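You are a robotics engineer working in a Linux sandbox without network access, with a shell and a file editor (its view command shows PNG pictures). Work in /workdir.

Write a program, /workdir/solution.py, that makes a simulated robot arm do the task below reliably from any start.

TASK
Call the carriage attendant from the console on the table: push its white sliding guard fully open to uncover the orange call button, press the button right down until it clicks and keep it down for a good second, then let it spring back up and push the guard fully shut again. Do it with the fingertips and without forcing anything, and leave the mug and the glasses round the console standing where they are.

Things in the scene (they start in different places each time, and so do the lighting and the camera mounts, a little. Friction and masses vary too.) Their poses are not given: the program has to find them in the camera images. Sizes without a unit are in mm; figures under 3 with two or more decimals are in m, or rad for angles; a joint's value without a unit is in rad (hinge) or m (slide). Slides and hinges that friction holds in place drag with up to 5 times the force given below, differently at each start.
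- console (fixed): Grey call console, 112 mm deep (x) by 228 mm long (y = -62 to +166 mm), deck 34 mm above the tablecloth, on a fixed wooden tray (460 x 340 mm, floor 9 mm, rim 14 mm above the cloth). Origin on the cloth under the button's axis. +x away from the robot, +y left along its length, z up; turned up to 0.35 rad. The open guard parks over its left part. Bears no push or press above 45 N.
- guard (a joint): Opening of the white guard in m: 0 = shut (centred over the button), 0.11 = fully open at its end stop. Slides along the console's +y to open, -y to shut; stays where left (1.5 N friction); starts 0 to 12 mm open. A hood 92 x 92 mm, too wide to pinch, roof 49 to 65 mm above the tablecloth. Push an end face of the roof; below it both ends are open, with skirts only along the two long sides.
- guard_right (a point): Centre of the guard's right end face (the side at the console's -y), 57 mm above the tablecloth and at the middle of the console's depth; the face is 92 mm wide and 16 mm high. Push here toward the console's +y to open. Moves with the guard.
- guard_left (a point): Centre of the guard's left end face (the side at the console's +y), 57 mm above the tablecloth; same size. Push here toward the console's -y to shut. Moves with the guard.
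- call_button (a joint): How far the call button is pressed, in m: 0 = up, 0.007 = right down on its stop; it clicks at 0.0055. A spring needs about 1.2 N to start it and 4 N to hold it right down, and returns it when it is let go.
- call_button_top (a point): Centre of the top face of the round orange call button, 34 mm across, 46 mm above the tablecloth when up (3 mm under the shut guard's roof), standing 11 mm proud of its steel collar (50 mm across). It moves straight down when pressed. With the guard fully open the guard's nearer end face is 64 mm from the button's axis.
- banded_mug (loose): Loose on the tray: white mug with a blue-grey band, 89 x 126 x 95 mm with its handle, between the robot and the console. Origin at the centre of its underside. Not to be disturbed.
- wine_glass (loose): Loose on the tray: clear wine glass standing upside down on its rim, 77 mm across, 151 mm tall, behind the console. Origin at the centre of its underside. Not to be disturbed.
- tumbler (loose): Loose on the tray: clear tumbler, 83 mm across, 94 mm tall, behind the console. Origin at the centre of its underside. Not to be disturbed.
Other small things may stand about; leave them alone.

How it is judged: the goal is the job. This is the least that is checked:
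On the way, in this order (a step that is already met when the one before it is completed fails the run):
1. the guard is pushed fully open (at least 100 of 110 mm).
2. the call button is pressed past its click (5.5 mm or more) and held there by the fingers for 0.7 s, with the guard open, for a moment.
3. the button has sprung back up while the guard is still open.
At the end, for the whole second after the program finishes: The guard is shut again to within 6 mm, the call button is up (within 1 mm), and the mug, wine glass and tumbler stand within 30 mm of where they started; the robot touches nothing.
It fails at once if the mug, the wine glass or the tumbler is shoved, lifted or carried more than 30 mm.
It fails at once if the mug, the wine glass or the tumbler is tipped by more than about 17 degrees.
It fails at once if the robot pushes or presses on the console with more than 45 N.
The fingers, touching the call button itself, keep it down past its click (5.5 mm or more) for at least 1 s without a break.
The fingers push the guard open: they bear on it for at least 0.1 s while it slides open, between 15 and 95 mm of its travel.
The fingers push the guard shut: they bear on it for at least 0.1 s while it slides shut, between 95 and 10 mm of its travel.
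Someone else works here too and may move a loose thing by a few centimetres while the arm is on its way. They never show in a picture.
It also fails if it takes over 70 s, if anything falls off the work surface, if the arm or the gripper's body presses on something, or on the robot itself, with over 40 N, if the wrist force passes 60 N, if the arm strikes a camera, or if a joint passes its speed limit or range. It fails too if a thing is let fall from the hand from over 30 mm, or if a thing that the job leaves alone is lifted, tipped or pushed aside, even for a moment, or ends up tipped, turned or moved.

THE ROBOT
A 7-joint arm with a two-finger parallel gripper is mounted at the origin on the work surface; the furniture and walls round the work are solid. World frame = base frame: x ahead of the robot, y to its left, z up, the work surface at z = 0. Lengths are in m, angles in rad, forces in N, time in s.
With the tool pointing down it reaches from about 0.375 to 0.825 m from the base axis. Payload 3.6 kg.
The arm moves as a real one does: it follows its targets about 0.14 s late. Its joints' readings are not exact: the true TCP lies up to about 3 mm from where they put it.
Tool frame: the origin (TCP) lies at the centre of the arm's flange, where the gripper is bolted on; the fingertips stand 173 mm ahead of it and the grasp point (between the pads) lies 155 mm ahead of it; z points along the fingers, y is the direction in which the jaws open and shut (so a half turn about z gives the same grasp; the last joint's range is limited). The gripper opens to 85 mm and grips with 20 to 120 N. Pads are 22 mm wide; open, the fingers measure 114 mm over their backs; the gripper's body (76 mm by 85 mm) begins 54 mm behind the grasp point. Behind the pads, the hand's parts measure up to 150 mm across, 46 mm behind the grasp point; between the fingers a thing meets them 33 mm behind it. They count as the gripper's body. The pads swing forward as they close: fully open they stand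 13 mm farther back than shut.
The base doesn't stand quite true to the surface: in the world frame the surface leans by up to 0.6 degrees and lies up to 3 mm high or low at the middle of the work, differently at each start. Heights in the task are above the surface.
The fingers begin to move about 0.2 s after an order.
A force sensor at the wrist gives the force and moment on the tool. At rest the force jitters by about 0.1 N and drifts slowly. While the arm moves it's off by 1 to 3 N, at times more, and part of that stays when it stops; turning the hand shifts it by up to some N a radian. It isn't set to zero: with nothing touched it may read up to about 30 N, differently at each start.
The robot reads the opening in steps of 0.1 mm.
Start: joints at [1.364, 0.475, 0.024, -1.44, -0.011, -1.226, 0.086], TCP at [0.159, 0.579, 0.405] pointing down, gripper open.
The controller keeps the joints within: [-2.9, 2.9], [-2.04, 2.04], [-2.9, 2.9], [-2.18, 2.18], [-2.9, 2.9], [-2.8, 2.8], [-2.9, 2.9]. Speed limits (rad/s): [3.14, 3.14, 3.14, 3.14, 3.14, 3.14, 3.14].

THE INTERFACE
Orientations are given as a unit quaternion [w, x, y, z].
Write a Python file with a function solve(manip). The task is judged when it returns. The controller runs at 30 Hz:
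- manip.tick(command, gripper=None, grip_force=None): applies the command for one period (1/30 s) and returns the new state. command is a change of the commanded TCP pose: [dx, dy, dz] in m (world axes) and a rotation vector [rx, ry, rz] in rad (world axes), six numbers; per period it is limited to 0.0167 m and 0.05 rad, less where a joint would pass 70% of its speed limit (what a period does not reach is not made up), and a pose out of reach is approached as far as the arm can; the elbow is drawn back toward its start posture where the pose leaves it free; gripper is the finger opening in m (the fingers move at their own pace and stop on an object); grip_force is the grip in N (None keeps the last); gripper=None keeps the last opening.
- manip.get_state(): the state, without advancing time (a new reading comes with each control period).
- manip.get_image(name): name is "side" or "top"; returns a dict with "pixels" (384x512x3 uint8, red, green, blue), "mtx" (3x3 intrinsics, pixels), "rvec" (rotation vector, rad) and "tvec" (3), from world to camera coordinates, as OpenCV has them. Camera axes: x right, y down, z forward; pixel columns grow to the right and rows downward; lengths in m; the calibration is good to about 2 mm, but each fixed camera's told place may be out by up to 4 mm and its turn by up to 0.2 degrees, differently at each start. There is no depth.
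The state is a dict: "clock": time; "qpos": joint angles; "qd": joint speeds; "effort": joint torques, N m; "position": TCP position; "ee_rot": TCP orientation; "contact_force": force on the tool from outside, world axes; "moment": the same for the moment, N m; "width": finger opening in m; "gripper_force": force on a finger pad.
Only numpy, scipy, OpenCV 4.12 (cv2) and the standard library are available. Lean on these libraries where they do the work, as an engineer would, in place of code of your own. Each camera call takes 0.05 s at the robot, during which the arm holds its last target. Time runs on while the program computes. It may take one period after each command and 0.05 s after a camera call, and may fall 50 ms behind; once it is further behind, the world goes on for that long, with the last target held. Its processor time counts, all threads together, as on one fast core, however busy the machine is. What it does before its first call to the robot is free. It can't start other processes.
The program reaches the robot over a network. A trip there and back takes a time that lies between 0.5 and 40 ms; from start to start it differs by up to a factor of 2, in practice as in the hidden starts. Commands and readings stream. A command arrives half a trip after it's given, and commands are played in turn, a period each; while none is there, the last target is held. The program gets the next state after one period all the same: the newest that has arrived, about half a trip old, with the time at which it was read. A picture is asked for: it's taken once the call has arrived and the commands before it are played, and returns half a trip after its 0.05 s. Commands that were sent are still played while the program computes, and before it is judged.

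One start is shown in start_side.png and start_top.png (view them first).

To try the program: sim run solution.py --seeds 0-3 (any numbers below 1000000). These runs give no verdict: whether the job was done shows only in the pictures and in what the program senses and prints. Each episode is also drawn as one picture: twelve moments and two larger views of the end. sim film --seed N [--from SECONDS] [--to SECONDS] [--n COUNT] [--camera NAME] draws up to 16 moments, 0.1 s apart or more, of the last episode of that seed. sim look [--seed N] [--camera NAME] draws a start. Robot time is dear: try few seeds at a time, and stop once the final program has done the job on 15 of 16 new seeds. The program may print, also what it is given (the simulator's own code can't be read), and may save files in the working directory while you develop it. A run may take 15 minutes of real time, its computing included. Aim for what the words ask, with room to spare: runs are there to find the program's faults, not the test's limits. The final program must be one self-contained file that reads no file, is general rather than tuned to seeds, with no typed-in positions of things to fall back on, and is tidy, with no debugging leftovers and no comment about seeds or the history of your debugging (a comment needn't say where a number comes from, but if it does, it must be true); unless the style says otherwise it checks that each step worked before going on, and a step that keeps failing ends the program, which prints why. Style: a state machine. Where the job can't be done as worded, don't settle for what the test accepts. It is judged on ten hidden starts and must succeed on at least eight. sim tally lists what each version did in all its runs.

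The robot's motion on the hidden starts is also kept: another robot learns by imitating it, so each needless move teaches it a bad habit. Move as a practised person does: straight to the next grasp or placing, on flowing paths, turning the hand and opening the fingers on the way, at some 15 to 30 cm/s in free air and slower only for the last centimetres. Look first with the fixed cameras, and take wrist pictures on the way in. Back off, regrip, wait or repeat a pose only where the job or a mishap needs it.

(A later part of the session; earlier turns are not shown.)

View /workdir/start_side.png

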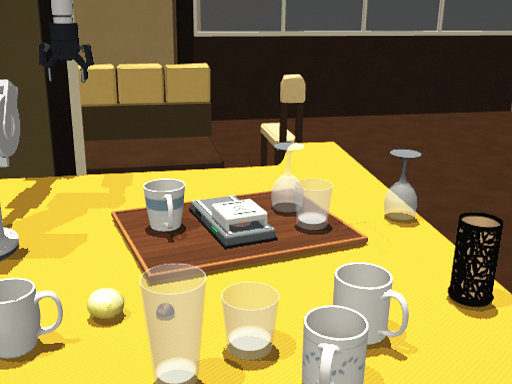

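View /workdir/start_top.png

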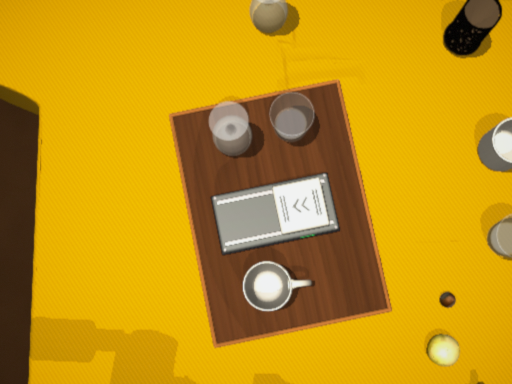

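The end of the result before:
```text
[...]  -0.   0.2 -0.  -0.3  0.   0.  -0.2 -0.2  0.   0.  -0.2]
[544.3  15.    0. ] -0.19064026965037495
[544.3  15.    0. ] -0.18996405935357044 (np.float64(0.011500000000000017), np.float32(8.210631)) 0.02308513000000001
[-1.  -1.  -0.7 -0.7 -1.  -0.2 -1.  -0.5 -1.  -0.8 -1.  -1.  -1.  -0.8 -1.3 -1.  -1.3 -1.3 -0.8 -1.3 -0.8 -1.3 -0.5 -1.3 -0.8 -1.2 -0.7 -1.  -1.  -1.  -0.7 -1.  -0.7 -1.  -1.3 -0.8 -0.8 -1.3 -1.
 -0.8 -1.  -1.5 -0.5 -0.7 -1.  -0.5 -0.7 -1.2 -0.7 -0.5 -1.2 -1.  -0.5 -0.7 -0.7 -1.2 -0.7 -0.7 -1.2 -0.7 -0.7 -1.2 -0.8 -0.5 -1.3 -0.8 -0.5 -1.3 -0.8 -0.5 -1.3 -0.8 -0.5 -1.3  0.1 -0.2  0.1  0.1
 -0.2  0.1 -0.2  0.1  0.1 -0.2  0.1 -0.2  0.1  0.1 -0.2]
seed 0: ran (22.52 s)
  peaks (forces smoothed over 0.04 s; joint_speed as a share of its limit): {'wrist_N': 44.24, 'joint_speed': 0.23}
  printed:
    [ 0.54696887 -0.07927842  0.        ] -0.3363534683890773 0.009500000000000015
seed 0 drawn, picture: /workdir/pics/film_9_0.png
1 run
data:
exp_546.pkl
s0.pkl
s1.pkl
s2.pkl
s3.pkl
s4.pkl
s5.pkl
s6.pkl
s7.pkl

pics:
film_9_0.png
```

```bash
cd /workdir; cat > a.py <<'E'
import pickle,numpy as np,cv2,sys
np.set_printoptions(precision=1,suppress=True,linewidth=200)
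log,pics,org,yaw,o=pickle.load(open('data/exp_546.pkl','rb'))
for i,l in enumerate(log):
    if i%(8 if l[0] in('fly','over','hold') else 3 if l[0] not in('creep','press') else 1)==0: print(l[0],'%.2f'%l[1],l[2]*1000,l[3]*1000,l[4]-log[118][4],l[5]*1000,'%.4f %.1f'%(l[6]['width'],l[6]['gripper_force']))
S=[cv2.resize(pics[k]['side']['pixels'][120:260,190:320],None,fx=3,fy=3,interpolation=cv2.INTER_CUBIC) for k in pics]
T=[cv2.resize(pics[k]['top']['pixels'][110:290,190:385],None,fx=2,fy=2,interpolation=cv2.INTER_CUBIC) for k in pics]
cv2.imwrite('z.png',np.vstack([np.hstack(S[:4]),np.hstack(T[:4]),np.hstack(S[4:]),np.hstack(T[4:])])[...,::-1])
E
python3 a.py
```

View /workdir/z.png

View /workdir/pics/film_9_0.png

```text
fly 0.09 [-584.4  492.7  227.8] [-585.2  491.8  227.8] [-4.9  3.6  0.2] [   1.     7.8 1641.3] 0.0855 0.0
fly 0.36 [-572.4  481.2  226.2] [-582.8  489.   228.1] [-5.4  4.3  0.1] [  -1.3    5.4 1634. ] 0.0755 0.0
fly 0.62 [-543.6  453.6  222.3] [-561.2  470.3  227.9] [-5.6  4.1 -0.5] [  -1.1    0.7 1575.7] 0.0362 0.0
fly 0.89 [-500.9  412.9  216.7] [-524.9  436.9  223.8] [-4.5  3.3 -1. ] [  -1.2   -0.5 1475.3] 0.0000 0.0
fly 1.16 [-447.6  362.   209.6] [-477.   391.7  217.7] [-3.4  4.2 -0.2] [  -1.6   -1.3 1341.6] 0.0000 0.0
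fly 1.43 [-386.8  303.9  201.5] [-419.8  337.5  210.3] [-2.8  3.6 -1.6] [  -2.    -2.  1181.9] 0.0000 0.0
fly 1.69 [-321.5  241.5  192.8] [-356.4  277.4  202. ] [-2.1  3.  -0.8] [  -2.3   -2.7 1003.9] 0.0000 0.0
fly 1.96 [-254.8  177.9  183.9] [-290.2  214.4  194. ] [-0.2  2.3 -0.4] [ -1.4  -5.  819. ] 0.0000 0.0
fly 2.23 [-189.9  115.8  175.3] [-226.5  149.   184.7] [-1.6  1.6  0.2] [ -1.   -0.8 632.5] 0.0000 0.0
fly 2.49 [-129.8   58.5  167.3] [-164.6   89.   176.4] [-1.5  1.3 -0.8] [ -1.1   0.7 455.2] 0.0000 0.0
fly 2.76 [-77.7   8.7 160.3] [-106.8   34.1  169.3] [ 0.4  2.6 -1.3] [ -3.2  -3.  292.9] 0.0000 0.0
fly 3.02 [-36.6 -30.6 154.9] [-58.9 -14.1 163.2] [ 0.4 -0.6  1.3] [ -4.2  -3.4 154.7] 0.0000 0.0
fly 3.29 [ -9.7 -56.3 151.3] [-23.8 -49.2 158.6] [ 0.4 -0.2 -0.4] [-5.  -4.3 53.4] 0.0000 0.0
fly 3.56 [ -0.  -65.5 150. ] [ -2.5 -65.4 155.4] [ 0.7 -0.9 -0.4] [-5.  -6.7  1.8] 0.0000 0.0
w 3.59 [ -0.  -65.5 150. ] [ -0.9 -66.1 155. ] [ 0.3 -0.1 -0.2] [-5.5 -7.2 -0.5] 0.0000 0.0
w 3.69 [ -0.  -65.5 150. ] [  1.1 -66.8 154.4] [ 0.2 -0.4 -0.2] [-5.5 -5.8 -3.5] 0.0000 0.0
w 3.79 [ -0.  -65.5 150. ] [  1.6 -66.4 153.3] [ 0.2 -0.3 -0. ] [-5.5 -3.3 -3.1] 0.0000 0.0
w 3.89 [ -0.  -65.5 150. ] [  2.1 -65.7 152.4] [ 0.1 -0.2 -0.7] [-5.7 -1.  -1.6] 0.0000 0.0
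w 3.99 [ -0.  -65.5 150. ] [  3.  -64.8 153. ] [0.1 0.3 0.2] [-6.1 -2.4  0.3] 0.0000 0.0
down 4.23 [ -0.  -65.5 149.7] [  2.2 -62.7 153.7] [ 0.3 -0.  -0.1] [-5.5 -3.9  3.9] 0.0000 0.0
down 4.33 [ -0.  -65.5 145.4] [  2.2 -64.2 153.6] [-0.  -0.2 -0. ] [-6.  -4.2  1.5] 0.0000 0.0
down 4.43 [ -0.  -65.5 137. ] [  2.3 -65.  151.3] [-0.3 -0.1 -0.1] [-5.8 -5.3 -0.1] 0.0000 0.0
down 4.53 [  0.  -65.5 125.6] [  2.5 -65.6 146.9] [0.1 0.3 0.3] [-5.7 -8.6 -1.2] 0.0000 0.0
down 4.63 [  0.  -65.5 112.3] [  2.4 -65.8 136.9] [0.5 0.2 0. ] [-5.5 -7.9 -1.8] 0.0000 0.0
down 4.73 [  0.  -65.5  98.3] [  2.1 -66.  123.8] [ 0.7 -0.5  0.5] [-5.4 -5.9 -2. ] 0.0000 0.0
down 4.83 [  0.  -65.5  84.6] [  1.9 -66.2 109.6] [ 0.3 -0.3 -0.5] [-5.7 -4.2 -2.2] 0.0000 0.0
down 4.93 [  0.  -65.5  72.5] [  1.7 -66.5  95.8] [0.4 0.7 0. ] [-6.1 -3.1 -2.3] 0.0000 0.0
down 5.03 [  0.  -65.5  63. ] [  1.7 -66.5  82.9] [ 0.5 -0.3 -0.6] [-6.3 -2.8 -1.8] 0.0000 0.0
down 5.13 [  0.  -65.5  57.2] [  1.7 -66.4  72. ] [-0.6 -0.8 -1.3] [-6.  -2.8 -1.6] 0.0000 0.0
w 5.23 [  0.  -65.5  56. ] [  1.6 -66.   64.4] [ 0.5 -0.6 -0.4] [-4.8 -3.2 -2.3] 0.0000 0.0
w 5.33 [  0.  -65.5  56. ] [  1.7 -66.   61. ] [ 0.2 -0.2 -0.5] [-4.9 -3.5 -2.4] 0.0000 0.0
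w 5.43 [  0.  -65.5  56. ] [  1.9 -66.   60. ] [ 0.1 -0.1 -0.4] [-5.3 -3.7 -2.2] 0.0000 0.0
w 5.53 [  0.  -65.5  56. ] [  1.7 -66.1  59.2] [ 0.3 -0.3 -0.3] [-5.4 -2.7 -2.1] 0.0000 0.0
w 5.63 [  0.  -65.5  56. ] [  1.5 -66.2  58.5] [-0.2 -0.2 -0.1] [-5.5 -1.4 -2. ] 0.0000 0.0
push 5.88 [  0.  -65.4  56. ] [  1.5 -66.3  58.5] [ 0.3 -0.4  0. ] [-5.5 -1.4 -2. ] 0.0000 0.0
push 5.97 [  0.  -63.4  56. ] [  1.7 -66.1  59. ] [ 0.3 -0.4  0. ] [-5.7 -2.4 -2.1] 0.0000 0.0
push 6.08 [  0.  -59.3  56. ] [  1.9 -65.   59.4] [ 0.  -0.1 -0. ] [-5.7 -3.2 -2.6] 0.0000 0.0
push 6.17 [ -0.  -53.4  56. ] [  2.  -63.   59.7] [-0.  -0.4  0.2] [-5.7 -3.6 -4.8] 0.0000 0.0
push 6.28 [  0.  -46.1  56. ] [  2.2 -59.9  59.7] [-0.2 -0.5 -0.1] [-5.8 -3.8 -8.3] 0.0000 0.0
push 6.38 [  0.  -37.6  56. ] [  2.  -55.2  59.6] [ 0.6 -1.4 -0.5] [ -6.3  -3.3 -11.4] 0.0000 0.0
push 6.47 [ -0.  -28.3  56. ] [  1.7 -46.2  59.4] [ 0.1 -3.3  0.3] [-7.  -3.6 -8.1] -0.0000 1.3
push 6.58 [ -0.  -18.5  56. ] [  1.8 -37.1  59.6] [ 0.2 -4.  -1.3] [-9.7 -3.9 -4.3] -0.0000 1.2
push 6.67 [ 0.  -8.4 56. ] [  1.7 -25.4  60.2] [ 0.7 -3.3  1.8] [-6.8 -5.  -4.6] -0.0000 0.9
push 6.78 [-0.   1.6 56. ] [  1.4 -13.8  60.9] [ 0.4 -3.7 -2.5] [-4.5 -5.3 -1.5] -0.0000 1.5
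push 6.88 [ 0.  11.1 56. ] [ 1.3 -3.8 61.5] [ 0.1 -3.2 -0.6] [-4.7 -4.8 -1.4] -0.0000 1.4
push 6.97 [ 0.  19.9 56. ] [ 1.5  6.  61.4] [-1.5 -3.   2.2] [-5.  -4.7 -1.2] -0.0000 1.4
push 7.08 [ 0.  27.7 56. ] [ 1.9 15.2 61. ] [-0.9 -2.9  2.5] [-5.3 -5.  -1.2] -0.0000 1.4
push 7.17 [-0. 34. 56.] [ 2.1 23.4 60.6] [-0.9 -2.6  2.3] [-5.5 -5.  -1.3] -0.0000 1.4
push 7.28 [-0.  38.7 56. ] [ 2.2 30.3 60.4] [-0.5 -2.9  3.2] [-5.6 -4.9 -1.4] -0.0000 2.1
push 7.38 [ 0.  41.5 56. ] [ 2.2 35.8 60.4] [-0.5 -2.5  5.2] [-5.7 -4.8 -1.4] -0.0000 2.8
creep 7.47 [ 0.  42.4 56. ] [ 2.2 39.5 60.4] [-0.9 -2.5  5.7] [-5.7 -4.8 -1.4] -0.0000 3.2
creep 7.51 [ 0.  42.8 56. ] [ 2.2 40.2 60.4] [-1.1 -2.3  5.7] [-5.6 -4.9 -1.4] -0.0000 3.2
creep 7.54 [-0.  43.2 56. ] [ 2.2 40.8 60.4] [-0.9 -2.   6. ] [-5.7 -4.8 -1.5] -0.0000 3.2
creep 7.58 [-0.  43.6 56. ] [ 2.2 41.2 60.4] [-1.  -2.4  6.2] [-5.7 -4.8 -1.6] -0.0000 3.4
creep 7.61 [-0. 44. 56.] [ 2.2 41.7 60.4] [-1.1 -2.6  6.7] [-5.8 -4.7 -1.7] -0.0000 3.7
creep 7.64 [-0.  44.4 56. ] [ 2.2 42.  60.4] [-1.3 -2.6  7.3] [-5.8 -4.6 -1.8] -0.0000 3.9
creep 7.67 [-0.  44.8 56. ] [ 2.3 42.4 60.4] [-1.6 -2.7  7.9] [-5.8 -4.5 -1.8] -0.0000 4.2
creep 7.71 [-0.  45.2 56. ] [ 2.3 42.8 60.3] [-1.8 -2.5  8.5] [-5.9 -4.4 -1.9] -0.0000 4.4
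creep 7.74 [-0.  45.6 56. ] [ 2.3 43.2 60.3] [-1.9 -2.5  9.1] [-5.9 -4.4 -1.9] -0.0000 4.7
creep 7.78 [-0. 46. 56.] [ 2.3 43.6 60.3] [-2.  -2.5  9.5] [-5.9 -4.3 -1.9] -0.0000 5.0
creep 7.81 [-0.  46.4 56. ] [ 2.3 44.  60.3] [-1.9 -2.5  9.8] [-5.9 -4.2 -1.9] -0.0000 5.3
creep 7.84 [-0.  46.8 56. ] [ 2.3 44.4 60.3] [-2.  -2.6 10.6] [-5.9 -4.2 -1.9] -0.0000 5.4
creep 7.88 [-0.  47.2 56. ] [ 2.3 44.8 60.3] [-2.3 -2.4 11. ] [-6.  -4.1 -1.9] -0.0000 5.7
creep 7.91 [-0.  47.6 56. ] [ 2.3 45.2 60.3] [-2.5 -2.5 11.6] [-6.  -4.1 -1.9] -0.0000 5.9
creep 7.94 [-0. 48. 56.] [ 2.3 45.6 60.3] [-2.6 -2.5 11.9] [-6.  -4.  -1.8] -0.0000 6.1
creep 7.97 [-0.  48.4 56. ] [ 2.3 46.  60.3] [-2.9 -3.  12.1] [-6.1 -3.9 -1.7] -0.0000 6.3
creep 8.01 [-0.  48.8 56. ] [ 2.3 46.3 60.3] [-2.9 -3.  12.5] [-6.2 -3.9 -1.6] -0.0000 6.4
creep 8.04 [-0.  49.2 56. ] [ 2.3 46.7 60.3] [-3.1 -2.6 12.8] [-6.3 -3.8 -1.5] -0.0000 6.6
creep 8.07 [-0.  49.6 56. ] [ 2.3 47.1 60.3] [-2.9 -2.3 13.1] [-6.4 -3.7 -1.4] -0.0000 6.8
creep 8.11 [-0. 50. 56.] [ 2.3 47.4 60.3] [-2.9 -2.7 13.5] [-6.5 -3.7 -1.3] -0.0000 6.9
creep 8.14 [-0.  50.4 56. ] [ 2.3 47.8 60.3] [-3.3 -2.9 13.9] [-6.6 -3.6 -1.2] -0.0000 7.1
creep 8.18 [-0.  50.8 56. ] [ 2.3 48.2 60.3] [-3.4 -2.6 14. ] [-6.7 -3.6 -1.2] -0.0000 7.2
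creep 8.21 [-0.  51.2 56. ] [ 2.3 48.6 60.2] [-3.7 -2.7 14.5] [-6.7 -3.5 -1.1] -0.0000 7.3
creep 8.24 [-0.  51.6 56. ] [ 2.3 49.  60.2] [-3.5 -2.8 14.7] [-6.8 -3.5 -1.1] -0.0000 7.4
creep 8.28 [-0. 52. 56.] [ 2.3 49.4 60.2] [-3.4 -2.7 14.5] [-6.8 -3.5 -1. ] -0.0000 7.5
creep 8.31 [-0.  52.4 56. ] [ 2.3 49.8 60.2] [-3.7 -3.  15. ] [-6.8 -3.4 -1. ] -0.0000 7.5
creep 8.34 [-0.  52.8 56. ] [ 2.3 50.2 60.2] [-3.8 -3.  15.5] [-6.9 -3.4 -1. ] -0.0000 7.7
creep 8.38 [-0.  53.2 56. ] [ 2.3 50.6 60.2] [-3.6 -3.1 14.8] [-6.9 -3.4 -1. ] -0.0000 7.7
creep 8.41 [-0.  53.6 56. ] [ 2.3 51.  60.2] [-3.8 -3.1 15.3] [-6.9 -3.4 -0.9] -0.0000 7.8
creep 8.44 [-0. 54. 56.] [ 2.3 51.4 60.2] [-4.1 -3.  15.3] [-6.9 -3.4 -0.9] -0.0000 7.8
creep 8.47 [-0.  54.4 56. ] [ 2.3 51.8 60.2] [-3.8 -3.  15.6] [-6.9 -3.4 -0.9] -0.0000 7.8
creep 8.51 [-0.  54.8 56. ] [ 2.3 52.2 60.2] [-3.9 -2.5 15.3] [-6.9 -3.4 -0.9] -0.0000 7.8
creep 8.54 [-0.  55.2 56. ] [ 2.3 52.6 60.2] [-3.6 -2.7 15.4] [-6.9 -3.4 -0.9] -0.0000 7.8
creep 8.57 [-0.  55.6 56. ] [ 2.3 53.  60.2] [-3.7 -3.  15.2] [-6.9 -3.4 -0.9] -0.0000 8.0
creep 8.61 [-0. 56. 56.] [ 2.3 53.4 60.2] [-3.7 -3.2 15.2] [-6.9 -3.4 -0.9] -0.0000 7.9
creep 8.64 [-0.  56.4 56. ] [ 2.3 53.8 60.2] [-3.8 -3.3 15.3] [-6.9 -3.4 -0.9] -0.0000 7.9
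creep 8.68 [-0.  56.8 56. ] [ 2.3 54.2 60.2] [-3.7 -3.  15.1] [-6.9 -3.4 -0.9] -0.0000 7.9
creep 8.71 [-0.  57.2 56. ] [ 2.4 54.4 60.3] [-3.8 -3.6 15. ] [-7.6 -3.2 -0.2] -0.0000 7.5
creep 8.74 [-0.  57.6 56. ] [ 2.4 54.4 60.3] [-4.3 -3.3 15. ] [-8.6 -2.8  0.6] -0.0000 7.8
creep 8.78 [-0. 58. 56.] [ 2.4 54.4 60.3] [-3.7 -4.  14.7] [-9.6 -2.4  1.5] -0.0000 7.7
creep 8.81 [-0.  58.4 56. ] [ 2.4 54.4 60.3] [-4.1 -4.8 14.7] [-10.1  -2.2   1.3] -0.0000 8.0
creep 8.84 [-0.  58.8 56. ] [ 2.4 54.4 60.3] [-4.2 -4.6 14.7] [-10.4  -2.1   0.8] -0.0000 8.0
creep 8.88 [-0.  59.2 56. ] [ 2.4 54.4 60.3] [-4.2 -4.9 14. ] [-10.8  -1.9   0.3] -0.0000 8.0
creep 8.91 [-0.  59.6 56. ] [ 2.4 54.4 60.3] [-4.4 -5.1 13.4] [-11.1  -1.8  -0.3] -0.0000 7.8
creep 8.94 [-0. 60. 56.] [ 2.4 54.4 60.3] [-4.3 -5.  12.5] [-11.4  -1.6  -0.8] -0.0000 7.7
creep 8.97 [-0.  60.4 56. ] [ 2.4 54.4 60.4] [-4.3 -5.4 12.1] [-11.8  -1.5  -1.3] -0.0000 7.6
creep 9.01 [-0.  60.8 56. ] [ 2.4 54.4 60.4] [-4.5 -5.2 11.5] [-12.1  -1.4  -1.9] -0.0000 7.5
creep 9.04 [-0.  61.2 56. ] [ 2.4 54.5 60.4] [-4.5 -5.3 10.9] [-12.5  -1.2  -2.4] -0.0000 7.3
creep 9.07 [-0.  61.6 56. ] [ 2.4 54.5 60.4] [-4.4 -6.  10.4] [-12.8  -1.1  -2.8] -0.0000 7.2
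creep 9.11 [-0. 62. 56.] [ 2.3 54.5 60.4] [-4.4 -7.1 10.3] [-13.2  -0.9  -3. ] -0.0000 7.7
creep 9.14 [-0.  62.4 56. ] [ 2.3 54.5 60.4] [-4.2 -7.4 10.1] [-13.6  -0.7  -3.2] -0.0000 7.8
creep 9.18 [-0.  62.8 56. ] [ 2.3 54.6 60.4] [-4.2 -8.3  9.8] [-13.9  -0.5  -3.5] -0.0000 7.9
creep 9.21 [-0.  63.2 56. ] [ 2.3 54.6 60.4] [-4.3 -9.2  9.3] [-14.3  -0.3  -3.8] -0.0000 8.1
creep 9.24 [-0.  63.6 56. ] [ 2.3 54.6 60.4] [-4.2 -9.5  9.1] [-14.6  -0.1  -4.1] -0.0000 8.2
creep 9.28 [-0. 64. 56.] [ 2.3 54.6 60.4] [ -4.1 -10.    9.2] [-14.9   0.1  -4.4] -0.0000 8.4
w 9.38 [-0. 64. 56.] [ 2.3 54.7 60.5] [ -3.8 -11.7   8.5] [-15.9   0.7  -5.1] -0.0000 8.8
w 9.47 [-0. 64. 56.] [ 2.3 54.7 60.5] [ -3.8 -13.3   9. ] [-16.8   1.1  -5. ] -0.0000 9.5
w 9.57 [-0. 64. 56.] [ 2.3 54.8 60.5] [ -4.  -14.9   9.3] [-17.6   1.5  -4.5] -0.0000 10.1
w 9.68 [-0. 64. 56.] [ 2.3 54.8 60.4] [ -4.7 -15.9  10.6] [-18.1   1.8  -4.1] -0.0000 10.6
w 9.78 [-0. 64. 56.] [ 2.3 54.8 60.4] [ -5.5 -16.   12.5] [-18.2   2.2  -4. ] -0.0000 11.2
back 10.01 [-0.  60.5 56. ] [ 2.4 54.8 60.4] [ -6.8 -15.8  15.4] [-18.3   2.7  -3.8] -0.0000 12.0
back 10.11 [-0.  51.3 56. ] [ 2.5 54.6 60.2] [-12.   -9.7  21.4] [-16.6   2.8  -2.6] -0.0000 12.1
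back 10.21 [-0.  38.8 56. ] [ 2.5 54.4 60.1] [-8.5 -3.  23.1] [-10.7   1.1   4.2] -0.0000 11.9
back 10.31 [-0.  25.2 56. ] [ 2.5 53.4 60.1] [-3.5  6.1 16.8] [-4.6 -5.4 12. ] 0.0000 9.3
back 10.41 [-0.  12.7 56. ] [ 2.4 40.8 60. ] [-5.6  3.  18.8] [-4.4 -4.4 12.9] 0.0000 10.1
back 10.51 [-0.   3.5 56. ] [ 2.4 28.  60. ] [-5.1  2.2 19.2] [-4.4 -3.7 12.8] 0.0000 10.1
back 10.61 [ 0.  0. 56.] [ 2.3 17.2 59.9] [-5.5  1.6 18.9] [-4.4 -3.1 12.1] 0.0000 10.1
w 10.71 [ 0.  0. 56.] [ 2.3 10.7 59.9] [-5.8  1.7 19.3] [-4.4 -2.7 11. ] 0.0000 10.0
w 10.81 [ 0.  0. 56.] [ 2.3  8.5 59.9] [-6.   1.9 18.9] [-4.3 -2.7 10.3] 0.0000 9.8
w 10.91 [ 0.  0. 56.] [ 2.3  8.  59.9] [-5.5  2.3 18.9] [-4.1 -2.9  9.8] 0.0000 9.8
w 11.01 [ 0.  0. 56.] [ 2.3  8.  59.9] [-5.6  1.9 18.8] [-3.7 -3.1  9.7] 0.0000 9.9
press 11.18 [ 0.   0.  55.6] [ 2.3  8.  59.9] [-5.5  2.  18.7] [-3.6 -3.1 10.3] 0.0000 9.9
press 11.22 [ 0.   0.  55.2] [ 2.3  8.  59.9] [-5.9  2.  18.5] [-3.6 -3.1 10.4] 0.0000 10.0
press 11.25 [ 0.   0.  54.8] [ 2.3  8.  59.9] [-5.9  1.8 19.5] [-3.6 -3.2 10.4] 0.0000 10.2
press 11.28 [ 0.   0.  54.4] [ 2.3  8.  59.8] [-6.2  1.8 20.6] [-3.6 -3.3 10.5] 0.0000 10.7
press 11.32 [ 0.  0. 54.] [ 2.3  8.  59.8] [-7.   1.7 22. ] [-3.6 -3.4 10.5] 0.0000 11.2
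press 11.35 [ 0.   0.  53.6] [ 2.3  8.  59.8] [-7.5  1.8 23.7] [-3.7 -3.6 10.5] -0.0000 12.1
press 11.38 [ 0.   0.  53.2] [ 2.3  8.  59.8] [-8.3  1.7 25.5] [-3.7 -3.8 10.6] -0.0000 13.0
press 11.42 [ 0.   0.  52.8] [ 2.4  8.  59.7] [-8.8  1.5 27.4] [-3.7 -4.  10.6] -0.0000 13.9
hold 11.58 [ 0.   0.  52.8] [ 2.4  8.  59.5] [-11.5   1.6  35.1] [-3.8 -4.7 10.8] -0.0000 17.8
hold 11.85 [ 0.   0.  52.8] [ 2.5  8.  59.5] [-12.9   1.6  39.5] [-4.  -4.5 11. ] -0.0000 19.9
hold 12.12 [ 0.   0.  52.8] [ 2.5  8.  59.4] [-13.3   1.8  41. ] [-4.  -4.4 11.1] -0.0000 20.8
hold 12.38 [ 0.   0.  52.8] [ 2.5  8.  59.4] [-13.    2.   40.6] [-4.  -4.3 11.1] -0.0000 20.6
up 12.79 [ 0.  0. 53.] [ 2.5  8.  59.4] [-12.9   1.9  40.6] [-4.  -4.3 11.1] -0.0000 20.6
up 12.89 [ 0.   0.  55.6] [ 2.5  8.  59.5] [-12.7   1.5  38.2] [-4.  -4.4 11. ] -0.0000 19.7
up 12.99 [ 0.   0.  60.4] [ 2.4  8.  59.8] [-9.7  0.9 23.1] [-3.8 -4.8 10.6] -0.0000 12.7
up 13.09 [ 0.   0.  66.8] [ 2.1  7.8 60.6] [ 0.3  0.3 -0.7] [-4.  -4.2  9.3] 0.0000 0.0
up 13.19 [ 0.   0.  73.7] [ 0.6  5.9 64.6] [ 0.1  0.2 -0.2] [-4.4 -1.   7.9] 0.0000 0.0
up 13.29 [ 0.   0.  80.4] [-0.3  3.6 71.7] [ 0.2 -0.2 -0.8] [-4.5  1.6  5. ] 0.0000 0.0
up 13.39 [ 0.   0.  85.8] [ 0.8  2.  79.5] [ 0.6 -0.1 -0.1] [-4.9 -1.   2.2] 0.0000 0.0
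up 13.49 [ 0.   0.  89.3] [ 1.4  0.7 86.2] [-0.6 -0.2 -0.1] [-5.2 -2.7  0.1] 0.0000 0.0
over 13.59 [ 0.   0.4 90. ] [ 1.8 -0.1 90.9] [ 0.3 -0.2 -0.3] [-5.5 -3.6 -1.4] 0.0000 0.0
over 13.86 [ 0. 25. 90.] [ 3.3  1.6 94.6] [ 0.  -1.6 -0.4] [ -6.4  -5.1 -13.8] 0.0000 0.0
over 14.12 [ 0.  74.8 90. ] [ 2.6 45.7 95.8] [-0.1  0.  -0. ] [-5.  -7.4 -3.4] 0.0000 0.0
over 14.39 [  0.  130.6  90. ] [  2.1 100.9  95.6] [ 0.5 -0.6 -0.1] [-4.8 -7.  -1.4] 0.0000 0.0
over 14.66 [ -0.  173.2  90. ] [  0.8 154.8  95.5] [-0.4 -0.2 -0.2] [-4.4 -6.8  3.4] 0.0000 0.0
down 14.89 [ -0.  185.   89.7] [  2.1 180.8  94.3] [-0.  -0.3 -0.3] [-4.6 -7.5  0.3] 0.0000 0.0
down 14.99 [ -0.  185.   85.6] [  2.4 184.1  93.9] [0.1 0.1 0.1] [-4.9 -7.2 -0.9] 0.0000 0.0
down 15.09 [ -0.  185.   78.2] [  2.1 184.   91.5] [-0.5 -0.1  0.3] [-6.  -4.  -2.2] 0.0000 0.0
down 15.19 [ -0.  185.   69.6] [  3.5 185.1  86.7] [0.7 0.4 0.7] [-5.3 -6.5 -2.4] 0.0000 0.0
down 15.29 [ -0.  185.   61.6] [  3.8 185.5  78.5] [-0.2  0.2 -0.4] [-4.9 -8.2 -2.1] 0.0000 0.0
down 15.39 [ -0.  185.   56.2] [  2.9 185.   69.9] [ 0.5 -0.7 -0. ] [-5.3 -5.9 -2. ] 0.0000 0.0
w 15.49 [ -0. 185.  55.] [  2.4 184.8  63.2] [-0.2 -0.4 -0.2] [-5.6 -4.7 -1.8] 0.0000 0.0
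w 15.59 [ -0. 185.  55.] [  2.1 184.7  60. ] [ 0.3 -0.5 -0.2] [-5.7 -4.2 -1.7] 0.0000 0.0
w 15.69 [ -0. 185.  55.] [  2.1 184.8  59.3] [ 0.3 -0.2 -0.4] [-5.7 -4.5 -1.4] 0.0000 0.0
push 15.93 [  0.  184.8  55. ] [  1.9 184.9  59. ] [ 0.3  0.  -0.4] [-5.7 -4.4 -1.1] 0.0000 0.0
push 16.02 [  0.  182.7  55. ] [  1.7 184.8  58.9] [ 0.4 -0.2  0.1] [-5.7 -4.2 -1.1] 0.0000 0.0
push 16.12 [ -0.  178.3  55. ] [  1.6 183.4  58.3] [ 0.4  0.2 -0.3] [-5.8 -3.3 -1.5] 0.0000 0.0
push 16.23 [ -0.  171.9  55. ] [  1.2 179.8  56.8] [ 0.5  0.1 -0.2] [-6.4 -0.9 -0.8] 0.0000 0.0
push 16.32 [ -0.  163.9  55. ] [  0.9 174.3  55.8] [ 0.2 -0.1 -0.2] [-6.7  0.7  0.4] 0.0000 0.0
push 16.43 [  0.  154.7  55. ] [  1.3 167.3  56.7] [-0.2 -0.7 -0.1] [-6.7 -0.8  1. ] 0.0000 0.0
push 16.52 [ -0.  144.5  55. ] [  1.7 158.4  57.6] [-0.2  0.4  0.2] [-6.4 -2.1 -0. ] 0.0000 0.0
push 16.62 [  0.  133.8  55. ] [  1.9 148.6  58.2] [ 0.   0.1 -0.6] [-6.1 -3.1 -0.6] 0.0000 0.0
push 16.73 [  0.  122.8  55. ] [  2.  138.1  58.6] [-0.1  0.7 -0.4] [-6.  -3.6 -1. ] 0.0000 0.0
push 16.82 [  0. 112.  55.] [  2.1 127.3  58.8] [0.4 0.5 0.5] [-5.9 -3.9 -1.1] 0.0000 0.0
push 16.93 [ -0.  101.6  55. ] [  2.1 116.9  58.9] [ 0.4  3.2 -0.8] [-5.  -4.5 -1.9] -0.0000 1.5
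push 17.02 [ 0.  92.1 55. ] [  2.  107.4  58.9] [ 0.2  2.9 -0.4] [-4.5 -5.   0.5] -0.0000 1.2
push 17.12 [ 0.  83.6 55. ] [ 2.  97.  58.9] [ 0.2  2.9 -0.3] [-5.1 -4.5  0.4] -0.0000 1.1
push 17.23 [ 0.  76.7 55. ] [ 1.9 87.7 58.8] [ 0.7  2.3 -1.8] [-5.4 -4.2 -0.5] -0.0000 1.1
push 17.32 [ 0.  71.5 55. ] [ 1.9 79.8 58.8] [-0.2  2.5 -1.7] [-5.5 -4.  -1.2] -0.0000 1.0
push 17.43 [ 0.  68.6 55. ] [ 1.9 73.7 58.9] [-0.3  2.2 -1.8] [-5.6 -3.8 -1.7] -0.0000 1.0
creep 17.52 [ 0.  67.6 55. ] [ 1.9 69.6 58.9] [-0.3  2.5 -1.9] [-5.7 -3.8 -2. ] -0.0000 1.0
creep 17.56 [ 0.  67.2 55. ] [ 1.9 68.8 58.9] [-0.4  2.2 -2. ] [-5.7 -3.8 -2.1] -0.0000 1.0
creep 17.59 [ 0.  66.8 55. ] [ 1.9 68.2 58.9] [-0.3  2.5 -1.7] [-5.7 -3.8 -2. ] -0.0000 1.0
creep 17.62 [ 0.  66.4 55. ] [ 1.9 67.8 58.9] [-0.2  2.5 -1.8] [-5.7 -3.8 -1.9] -0.0000 1.0
creep 17.66 [ 0. 66. 55.] [ 1.9 67.4 58.9] [-0.5  2.5 -1.5] [-5.6 -3.9 -1.7] -0.0000 1.0
creep 17.69 [ 0.  65.6 55. ] [ 1.9 67.  58.9] [-0.4  2.4 -1.6] [-5.6 -3.9 -1.6] -0.0000 1.0
creep 17.73 [ 0.  65.2 55. ] [ 1.9 66.6 58.9] [-0.7  2.4 -1.6] [-5.6 -3.9 -1.6] -0.0000 1.0
creep 17.76 [ 0.  64.8 55. ] [ 1.9 66.2 58.9] [-0.5  2.4 -1.4] [-5.6 -3.9 -1.5] -0.0000 1.0
creep 17.79 [ 0.  64.4 55. ] [ 1.9 65.8 58.9] [-0.3  2.4 -1.4] [-5.6 -3.9 -1.5] -0.0000 1.0
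creep 17.82 [ 0. 64. 55.] [ 1.9 65.4 58.9] [ 0.   2.5 -1.3] [-5.6 -3.9 -1.6] -0.0000 1.0
creep 17.86 [ 0.  63.6 55. ] [ 1.9 64.9 58.9] [-0.2  2.9 -1.7] [-5.6 -3.9 -1.6] -0.0000 1.0
creep 17.89 [ 0.  63.2 55. ] [ 1.9 64.5 58.9] [-0.4  3.  -1.3] [-5.7 -3.9 -1.6] -0.0000 1.0
creep 17.93 [ 0.  62.8 55. ] [ 1.9 64.1 58.9] [-0.3  2.8 -1.3] [-5.7 -3.9 -1.6] -0.0000 1.0
creep 17.96 [ 0.  62.4 55. ] [ 1.9 63.7 58.9] [-0.4  2.7 -1.2] [-5.7 -3.9 -1.7] -0.0000 1.0
creep 17.99 [ 0. 62. 55.] [ 1.9 63.3 58.9] [-0.4  2.7 -1.2] [-5.7 -3.9 -1.7] -0.0000 1.0
creep 18.02 [ 0.  61.6 55. ] [ 1.9 62.9 58.9] [-0.2  2.5 -1. ] [-5.7 -3.9 -1.7] -0.0000 1.0
creep 18.06 [ 0.  61.2 55. ] [ 1.9 62.5 58.9] [-0.2  2.5 -1.4] [-5.7 -3.9 -1.8] -0.0000 1.0
creep 18.09 [ 0.  60.8 55. ] [ 1.9 62.  58.9] [-0.5  2.3 -1. ] [-5.7 -3.9 -1.9] -0.0000 1.0
creep 18.12 [ 0.  60.4 55. ] [ 1.9 61.6 58.9] [-0.3  2.6 -1.2] [-5.7 -3.9 -1.9] -0.0000 1.0
creep 18.16 [ 0. 60. 55.] [ 1.9 61.2 58.9] [-0.3  2.4 -1.3] [-5.7 -3.9 -2. ] -0.0000 1.0
creep 18.19 [ 0.  59.6 55. ] [ 1.9 60.8 58.9] [-0.5  2.1 -1.3] [-5.7 -3.9 -2. ] -0.0000 1.0
creep 18.23 [ 0.  59.2 55. ] [ 1.9 60.4 58.9] [-0.4  1.9 -1.3] [-5.7 -3.9 -2.5] -0.0000 1.0
creep 18.26 [ 0.  58.8 55. ] [ 1.9 60.  58.9] [-0.4  2.2 -1.3] [-5.7 -3.9 -2.9] -0.0000 1.0
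creep 18.29 [ 0.  58.4 55. ] [ 1.9 59.6 58.9] [-0.2  2.4 -1.3] [-5.7 -3.9 -3. ] -0.0000 1.0
creep 18.32 [ 0. 58. 55.] [ 1.9 59.2 58.9] [-0.2  2.3 -1. ] [-5.7 -3.9 -3.3] -0.0000 1.0
creep 18.36 [ 0.  57.6 55. ] [ 1.9 58.8 58.9] [-0.4  2.3 -0.9] [-5.7 -3.9 -3.8] -0.0000 1.0
creep 18.39 [ 0.  57.2 55. ] [ 1.9 58.4 58.9] [-0.3  2.2 -1. ] [-5.7 -3.9 -4.3] -0.0000 1.0
creep 18.43 [ 0.  56.8 55. ] [ 1.9 58.  58.9] [-0.6  2.4 -0.9] [-5.7 -3.9 -4.2] -0.0000 1.0
creep 18.46 [ 0.  56.4 55. ] [ 1.9 57.6 58.9] [-0.5  2.2 -1.2] [-5.7 -3.9 -4. ] -0.0000 1.0
creep 18.49 [ 0. 56. 55.] [ 1.9 57.2 58.9] [-0.4  2.4 -1.1] [-5.7 -3.9 -3.7] -0.0000 1.0
creep 18.52 [ 0.  55.6 55. ] [ 1.9 56.8 58.9] [-0.5  2.2 -0.9] [-5.7 -3.9 -3.5] -0.0000 1.0
creep 18.56 [ 0.  55.2 55. ] [ 1.9 56.4 58.9] [-1.   2.2 -0.8] [-5.7 -3.9 -3.3] -0.0000 1.0
creep 18.59 [ 0.  54.8 55. ] [ 1.9 56.  58.9] [-0.8  2.5 -0.8] [-5.7 -3.9 -3.1] -0.0000 1.0
creep 18.62 [ 0.  54.4 55. ] [ 1.9 55.6 58.9] [-0.9  2.6 -1.7] [-5.7 -3.9 -3. ] -0.0000 1.0
creep 18.66 [ 0. 54. 55.] [ 1.9 55.2 58.9] [-0.5  2.5 -1.6] [-5.7 -3.9 -2.8] -0.0000 1.0
creep 18.69 [ 0.  53.6 55. ] [ 1.9 54.8 58.9] [-0.9  3.  -1.4] [-5.6 -3.9 -2.8] -0.0000 1.5
creep 18.73 [ 0.  53.2 55. ] [ 1.9 54.7 58.9] [-1.   4.5 -1.2] [-5.2 -4.2 -2.7] -0.0000 1.9
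creep 18.76 [ 0.  52.8 55. ] [ 1.9 54.7 58.9] [-1.1  5.4 -1.4] [-4.9 -4.5 -2.4] -0.0000 2.3
creep 18.79 [ 0.  52.4 55. ] [ 1.9 54.6 58.9] [-0.8  6.4 -1.5] [-4.5 -4.7 -2.2] -0.0000 2.8
creep 18.82 [ 0. 52. 55.] [ 1.9 54.6 58.9] [-0.9  7.3 -1.7] [-4.2 -4.9 -1.9] -0.0000 3.1
creep 18.86 [ 0.  51.6 55. ] [ 1.9 54.5 58.9] [-1.   8.3 -1.6] [-3.9 -5.2 -1.7] -0.0000 3.5
creep 18.89 [ 0.  51.2 55. ] [ 1.9 54.5 58.9] [-0.8  9.  -1.7] [-3.6 -5.4 -1.5] -0.0000 3.9
creep 18.93 [ 0.  50.8 55. ] [ 1.9 54.4 58.9] [-0.9  9.6 -1.9] [-3.3 -5.7 -1.3] -0.0000 4.2
w 19.02 [ 0.  50.8 55. ] [ 1.9 54.3 58.9] [-0.7 11.6 -2.4] [-2.4 -6.4 -0.7] -0.0000 5.1
w 19.12 [ 0.  50.8 55. ] [ 1.9 54.3 58.9] [-0.5 11.8 -2.2] [-2.2 -6.7 -0.1] -0.0000 5.2
w 19.23 [ 0.  50.8 55. ] [ 1.9 54.3 58.9] [-0.4 11.9 -2.1] [-2.2 -6.7  0.3] -0.0000 5.2
w 19.32 [ 0.  50.8 55. ] [ 1.9 54.3 58.9] [-0.5 12.  -2.4] [-2.1 -6.7  0.4] -0.0000 5.1
w 19.43 [ 0.  50.8 55. ] [ 1.9 54.3 58.9] [-0.5 11.8 -2.2] [-2.1 -6.7  0.4] -0.0000 5.1
back 19.67 [ 0.  53.5 55.8] [ 1.9 54.3 58.9] [-0.7 11.7 -2.3] [-2.1 -6.7  0.5] -0.0000 5.1
back 19.77 [ 0.  59.4 57.5] [ 1.8 54.5 58.9] [ 0.8  9.1 -2.4] [-2.3 -6.7 -1.1] -0.0000 3.9
back 19.87 [ 0.  65.3 59.2] [ 0.8 54.8 59.5] [ 0.3 -0.9 -0.5] [-4.8 -2.9 -1.7] -0.0000 0.1
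back 19.97 [ 0. 68. 60.] [ 0.  57.2 61.2] [ 0.5 -0.7  0. ] [-6.1  2.3 -6.6] 0.0000 0.0
up 20.07 [ 0.  68.5 63.9] [ 1.3 61.7 62.9] [ 0.6 -0.1 -0.8] [-6.5 -0.8 -6.5] 0.0000 0.0
up 20.17 [-0.  69.9 74.1] [ 1.  65.9 65.8] [ 0.   0.3 -0.6] [-6.3 -1.6 -2.9] 0.0000 0.0
up 20.27 [ 0.  71.8 88.5] [ 1.4 67.2 73.5] [ 0.4 -0.8 -0.6] [-6.7 -2.  -3.3] 0.0000 0.0
up 20.37 [  0.  74. 105.] [ 1.7 69.4 86. ] [ 0.1 -1.  -0. ] [-6.4 -2.8 -2.9] 0.0000 0.0
up 20.47 [  0.   76.2 121.5] [  1.8  71.9 101.4] [-0.2 -0.6 -0.2] [-6.2 -3.3 -2.1] 0.0000 0.0
up 20.57 [  0.   78.1 135.9] [  1.8  74.2 117.7] [ 0.2 -0.2 -0.2] [-6.1 -3.6 -1.9] 0.0000 0.0
up 20.67 [  0.   79.5 146.1] [  1.8  76.3 132.9] [ 0.4 -0.  -0.6] [-6.1 -4.  -1.8] 0.0000 0.0
up 20.77 [  0.  80. 150.] [  2.  78. 145.] [-0.6 -0.3  0. ] [-6.  -4.7 -1.8] 0.0000 0.0
w 20.87 [  0.  80. 150.] [  2.   79.  151.6] [ 0.2 -0.1  0.2] [-5.9 -4.9 -1.7] 0.0000 0.0
w 20.97 [  0.  80. 150.] [  1.8  79.2 153.3] [ 0.2 -0.3 -0.4] [-5.8 -3.9 -1.8] 0.0000 0.0
w 21.07 [  0.  80. 150.] [  1.7  79.4 153.5] [ 0.1 -0.2 -0.2] [-5.8 -3.3 -1.6] 0.0000 0.0
```

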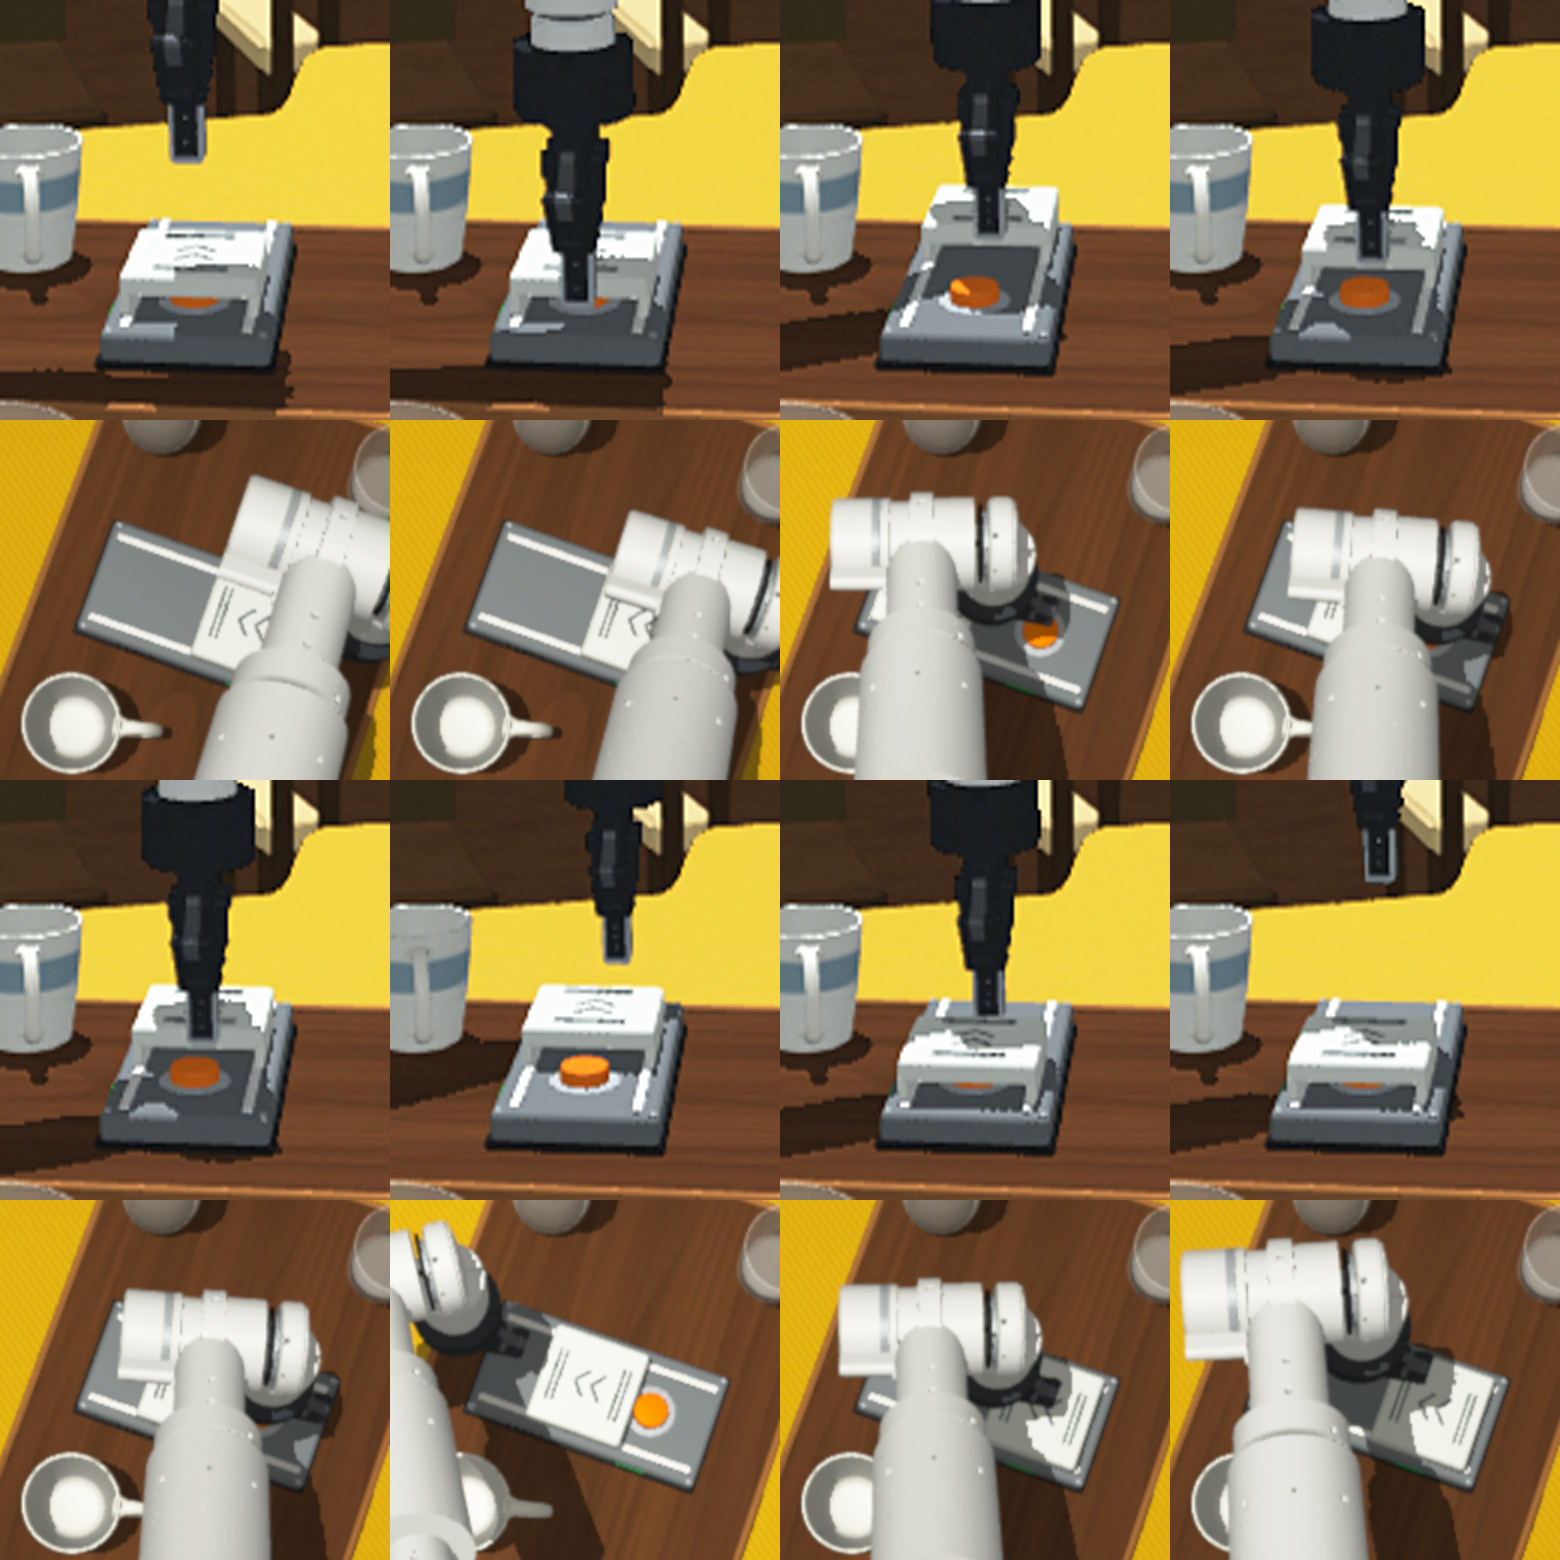

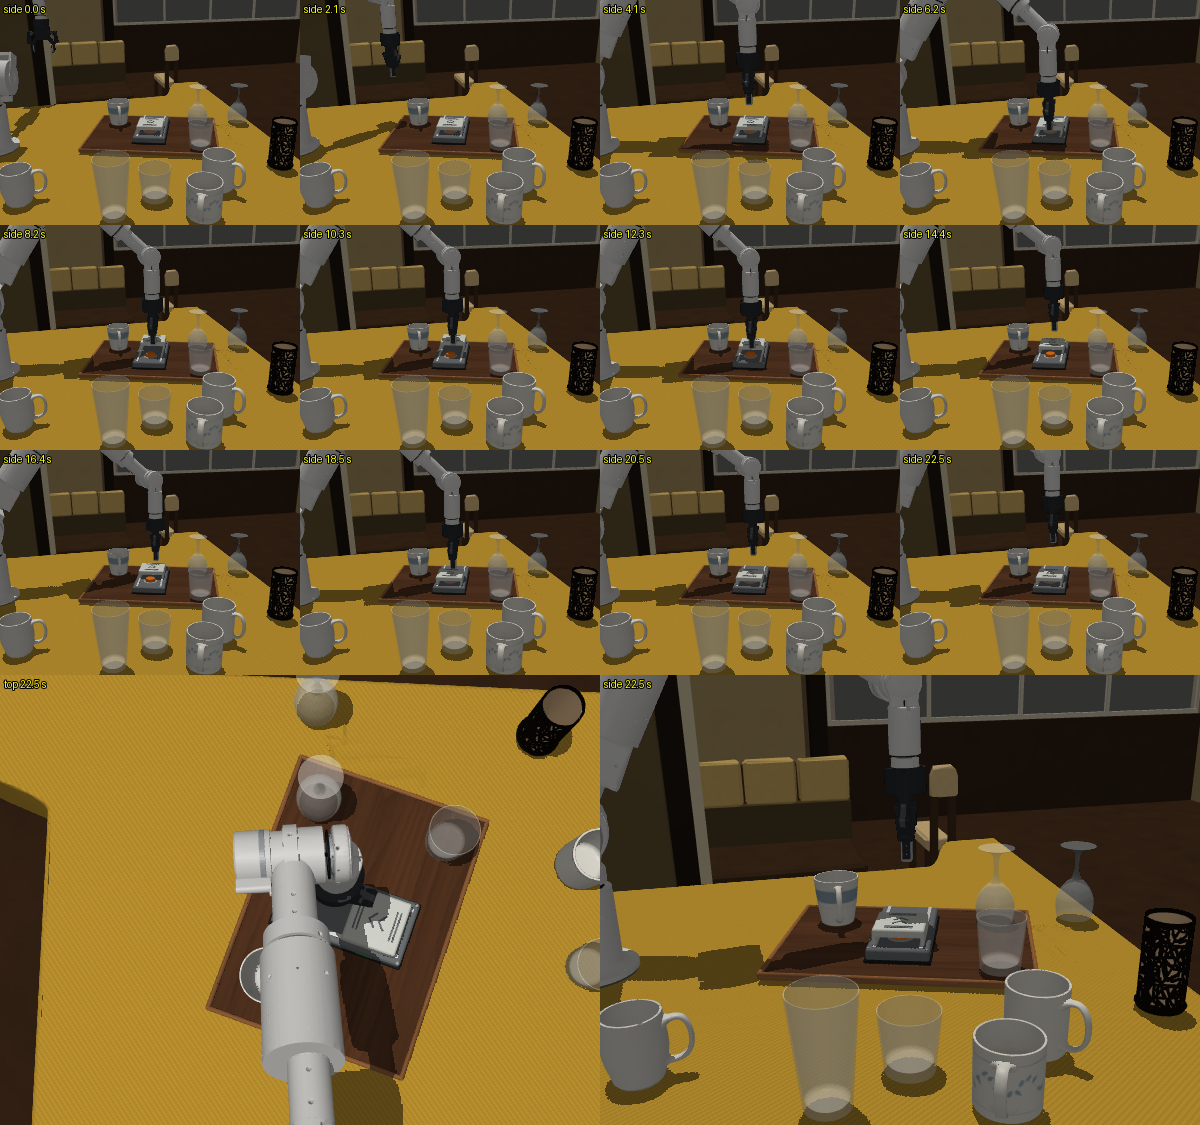

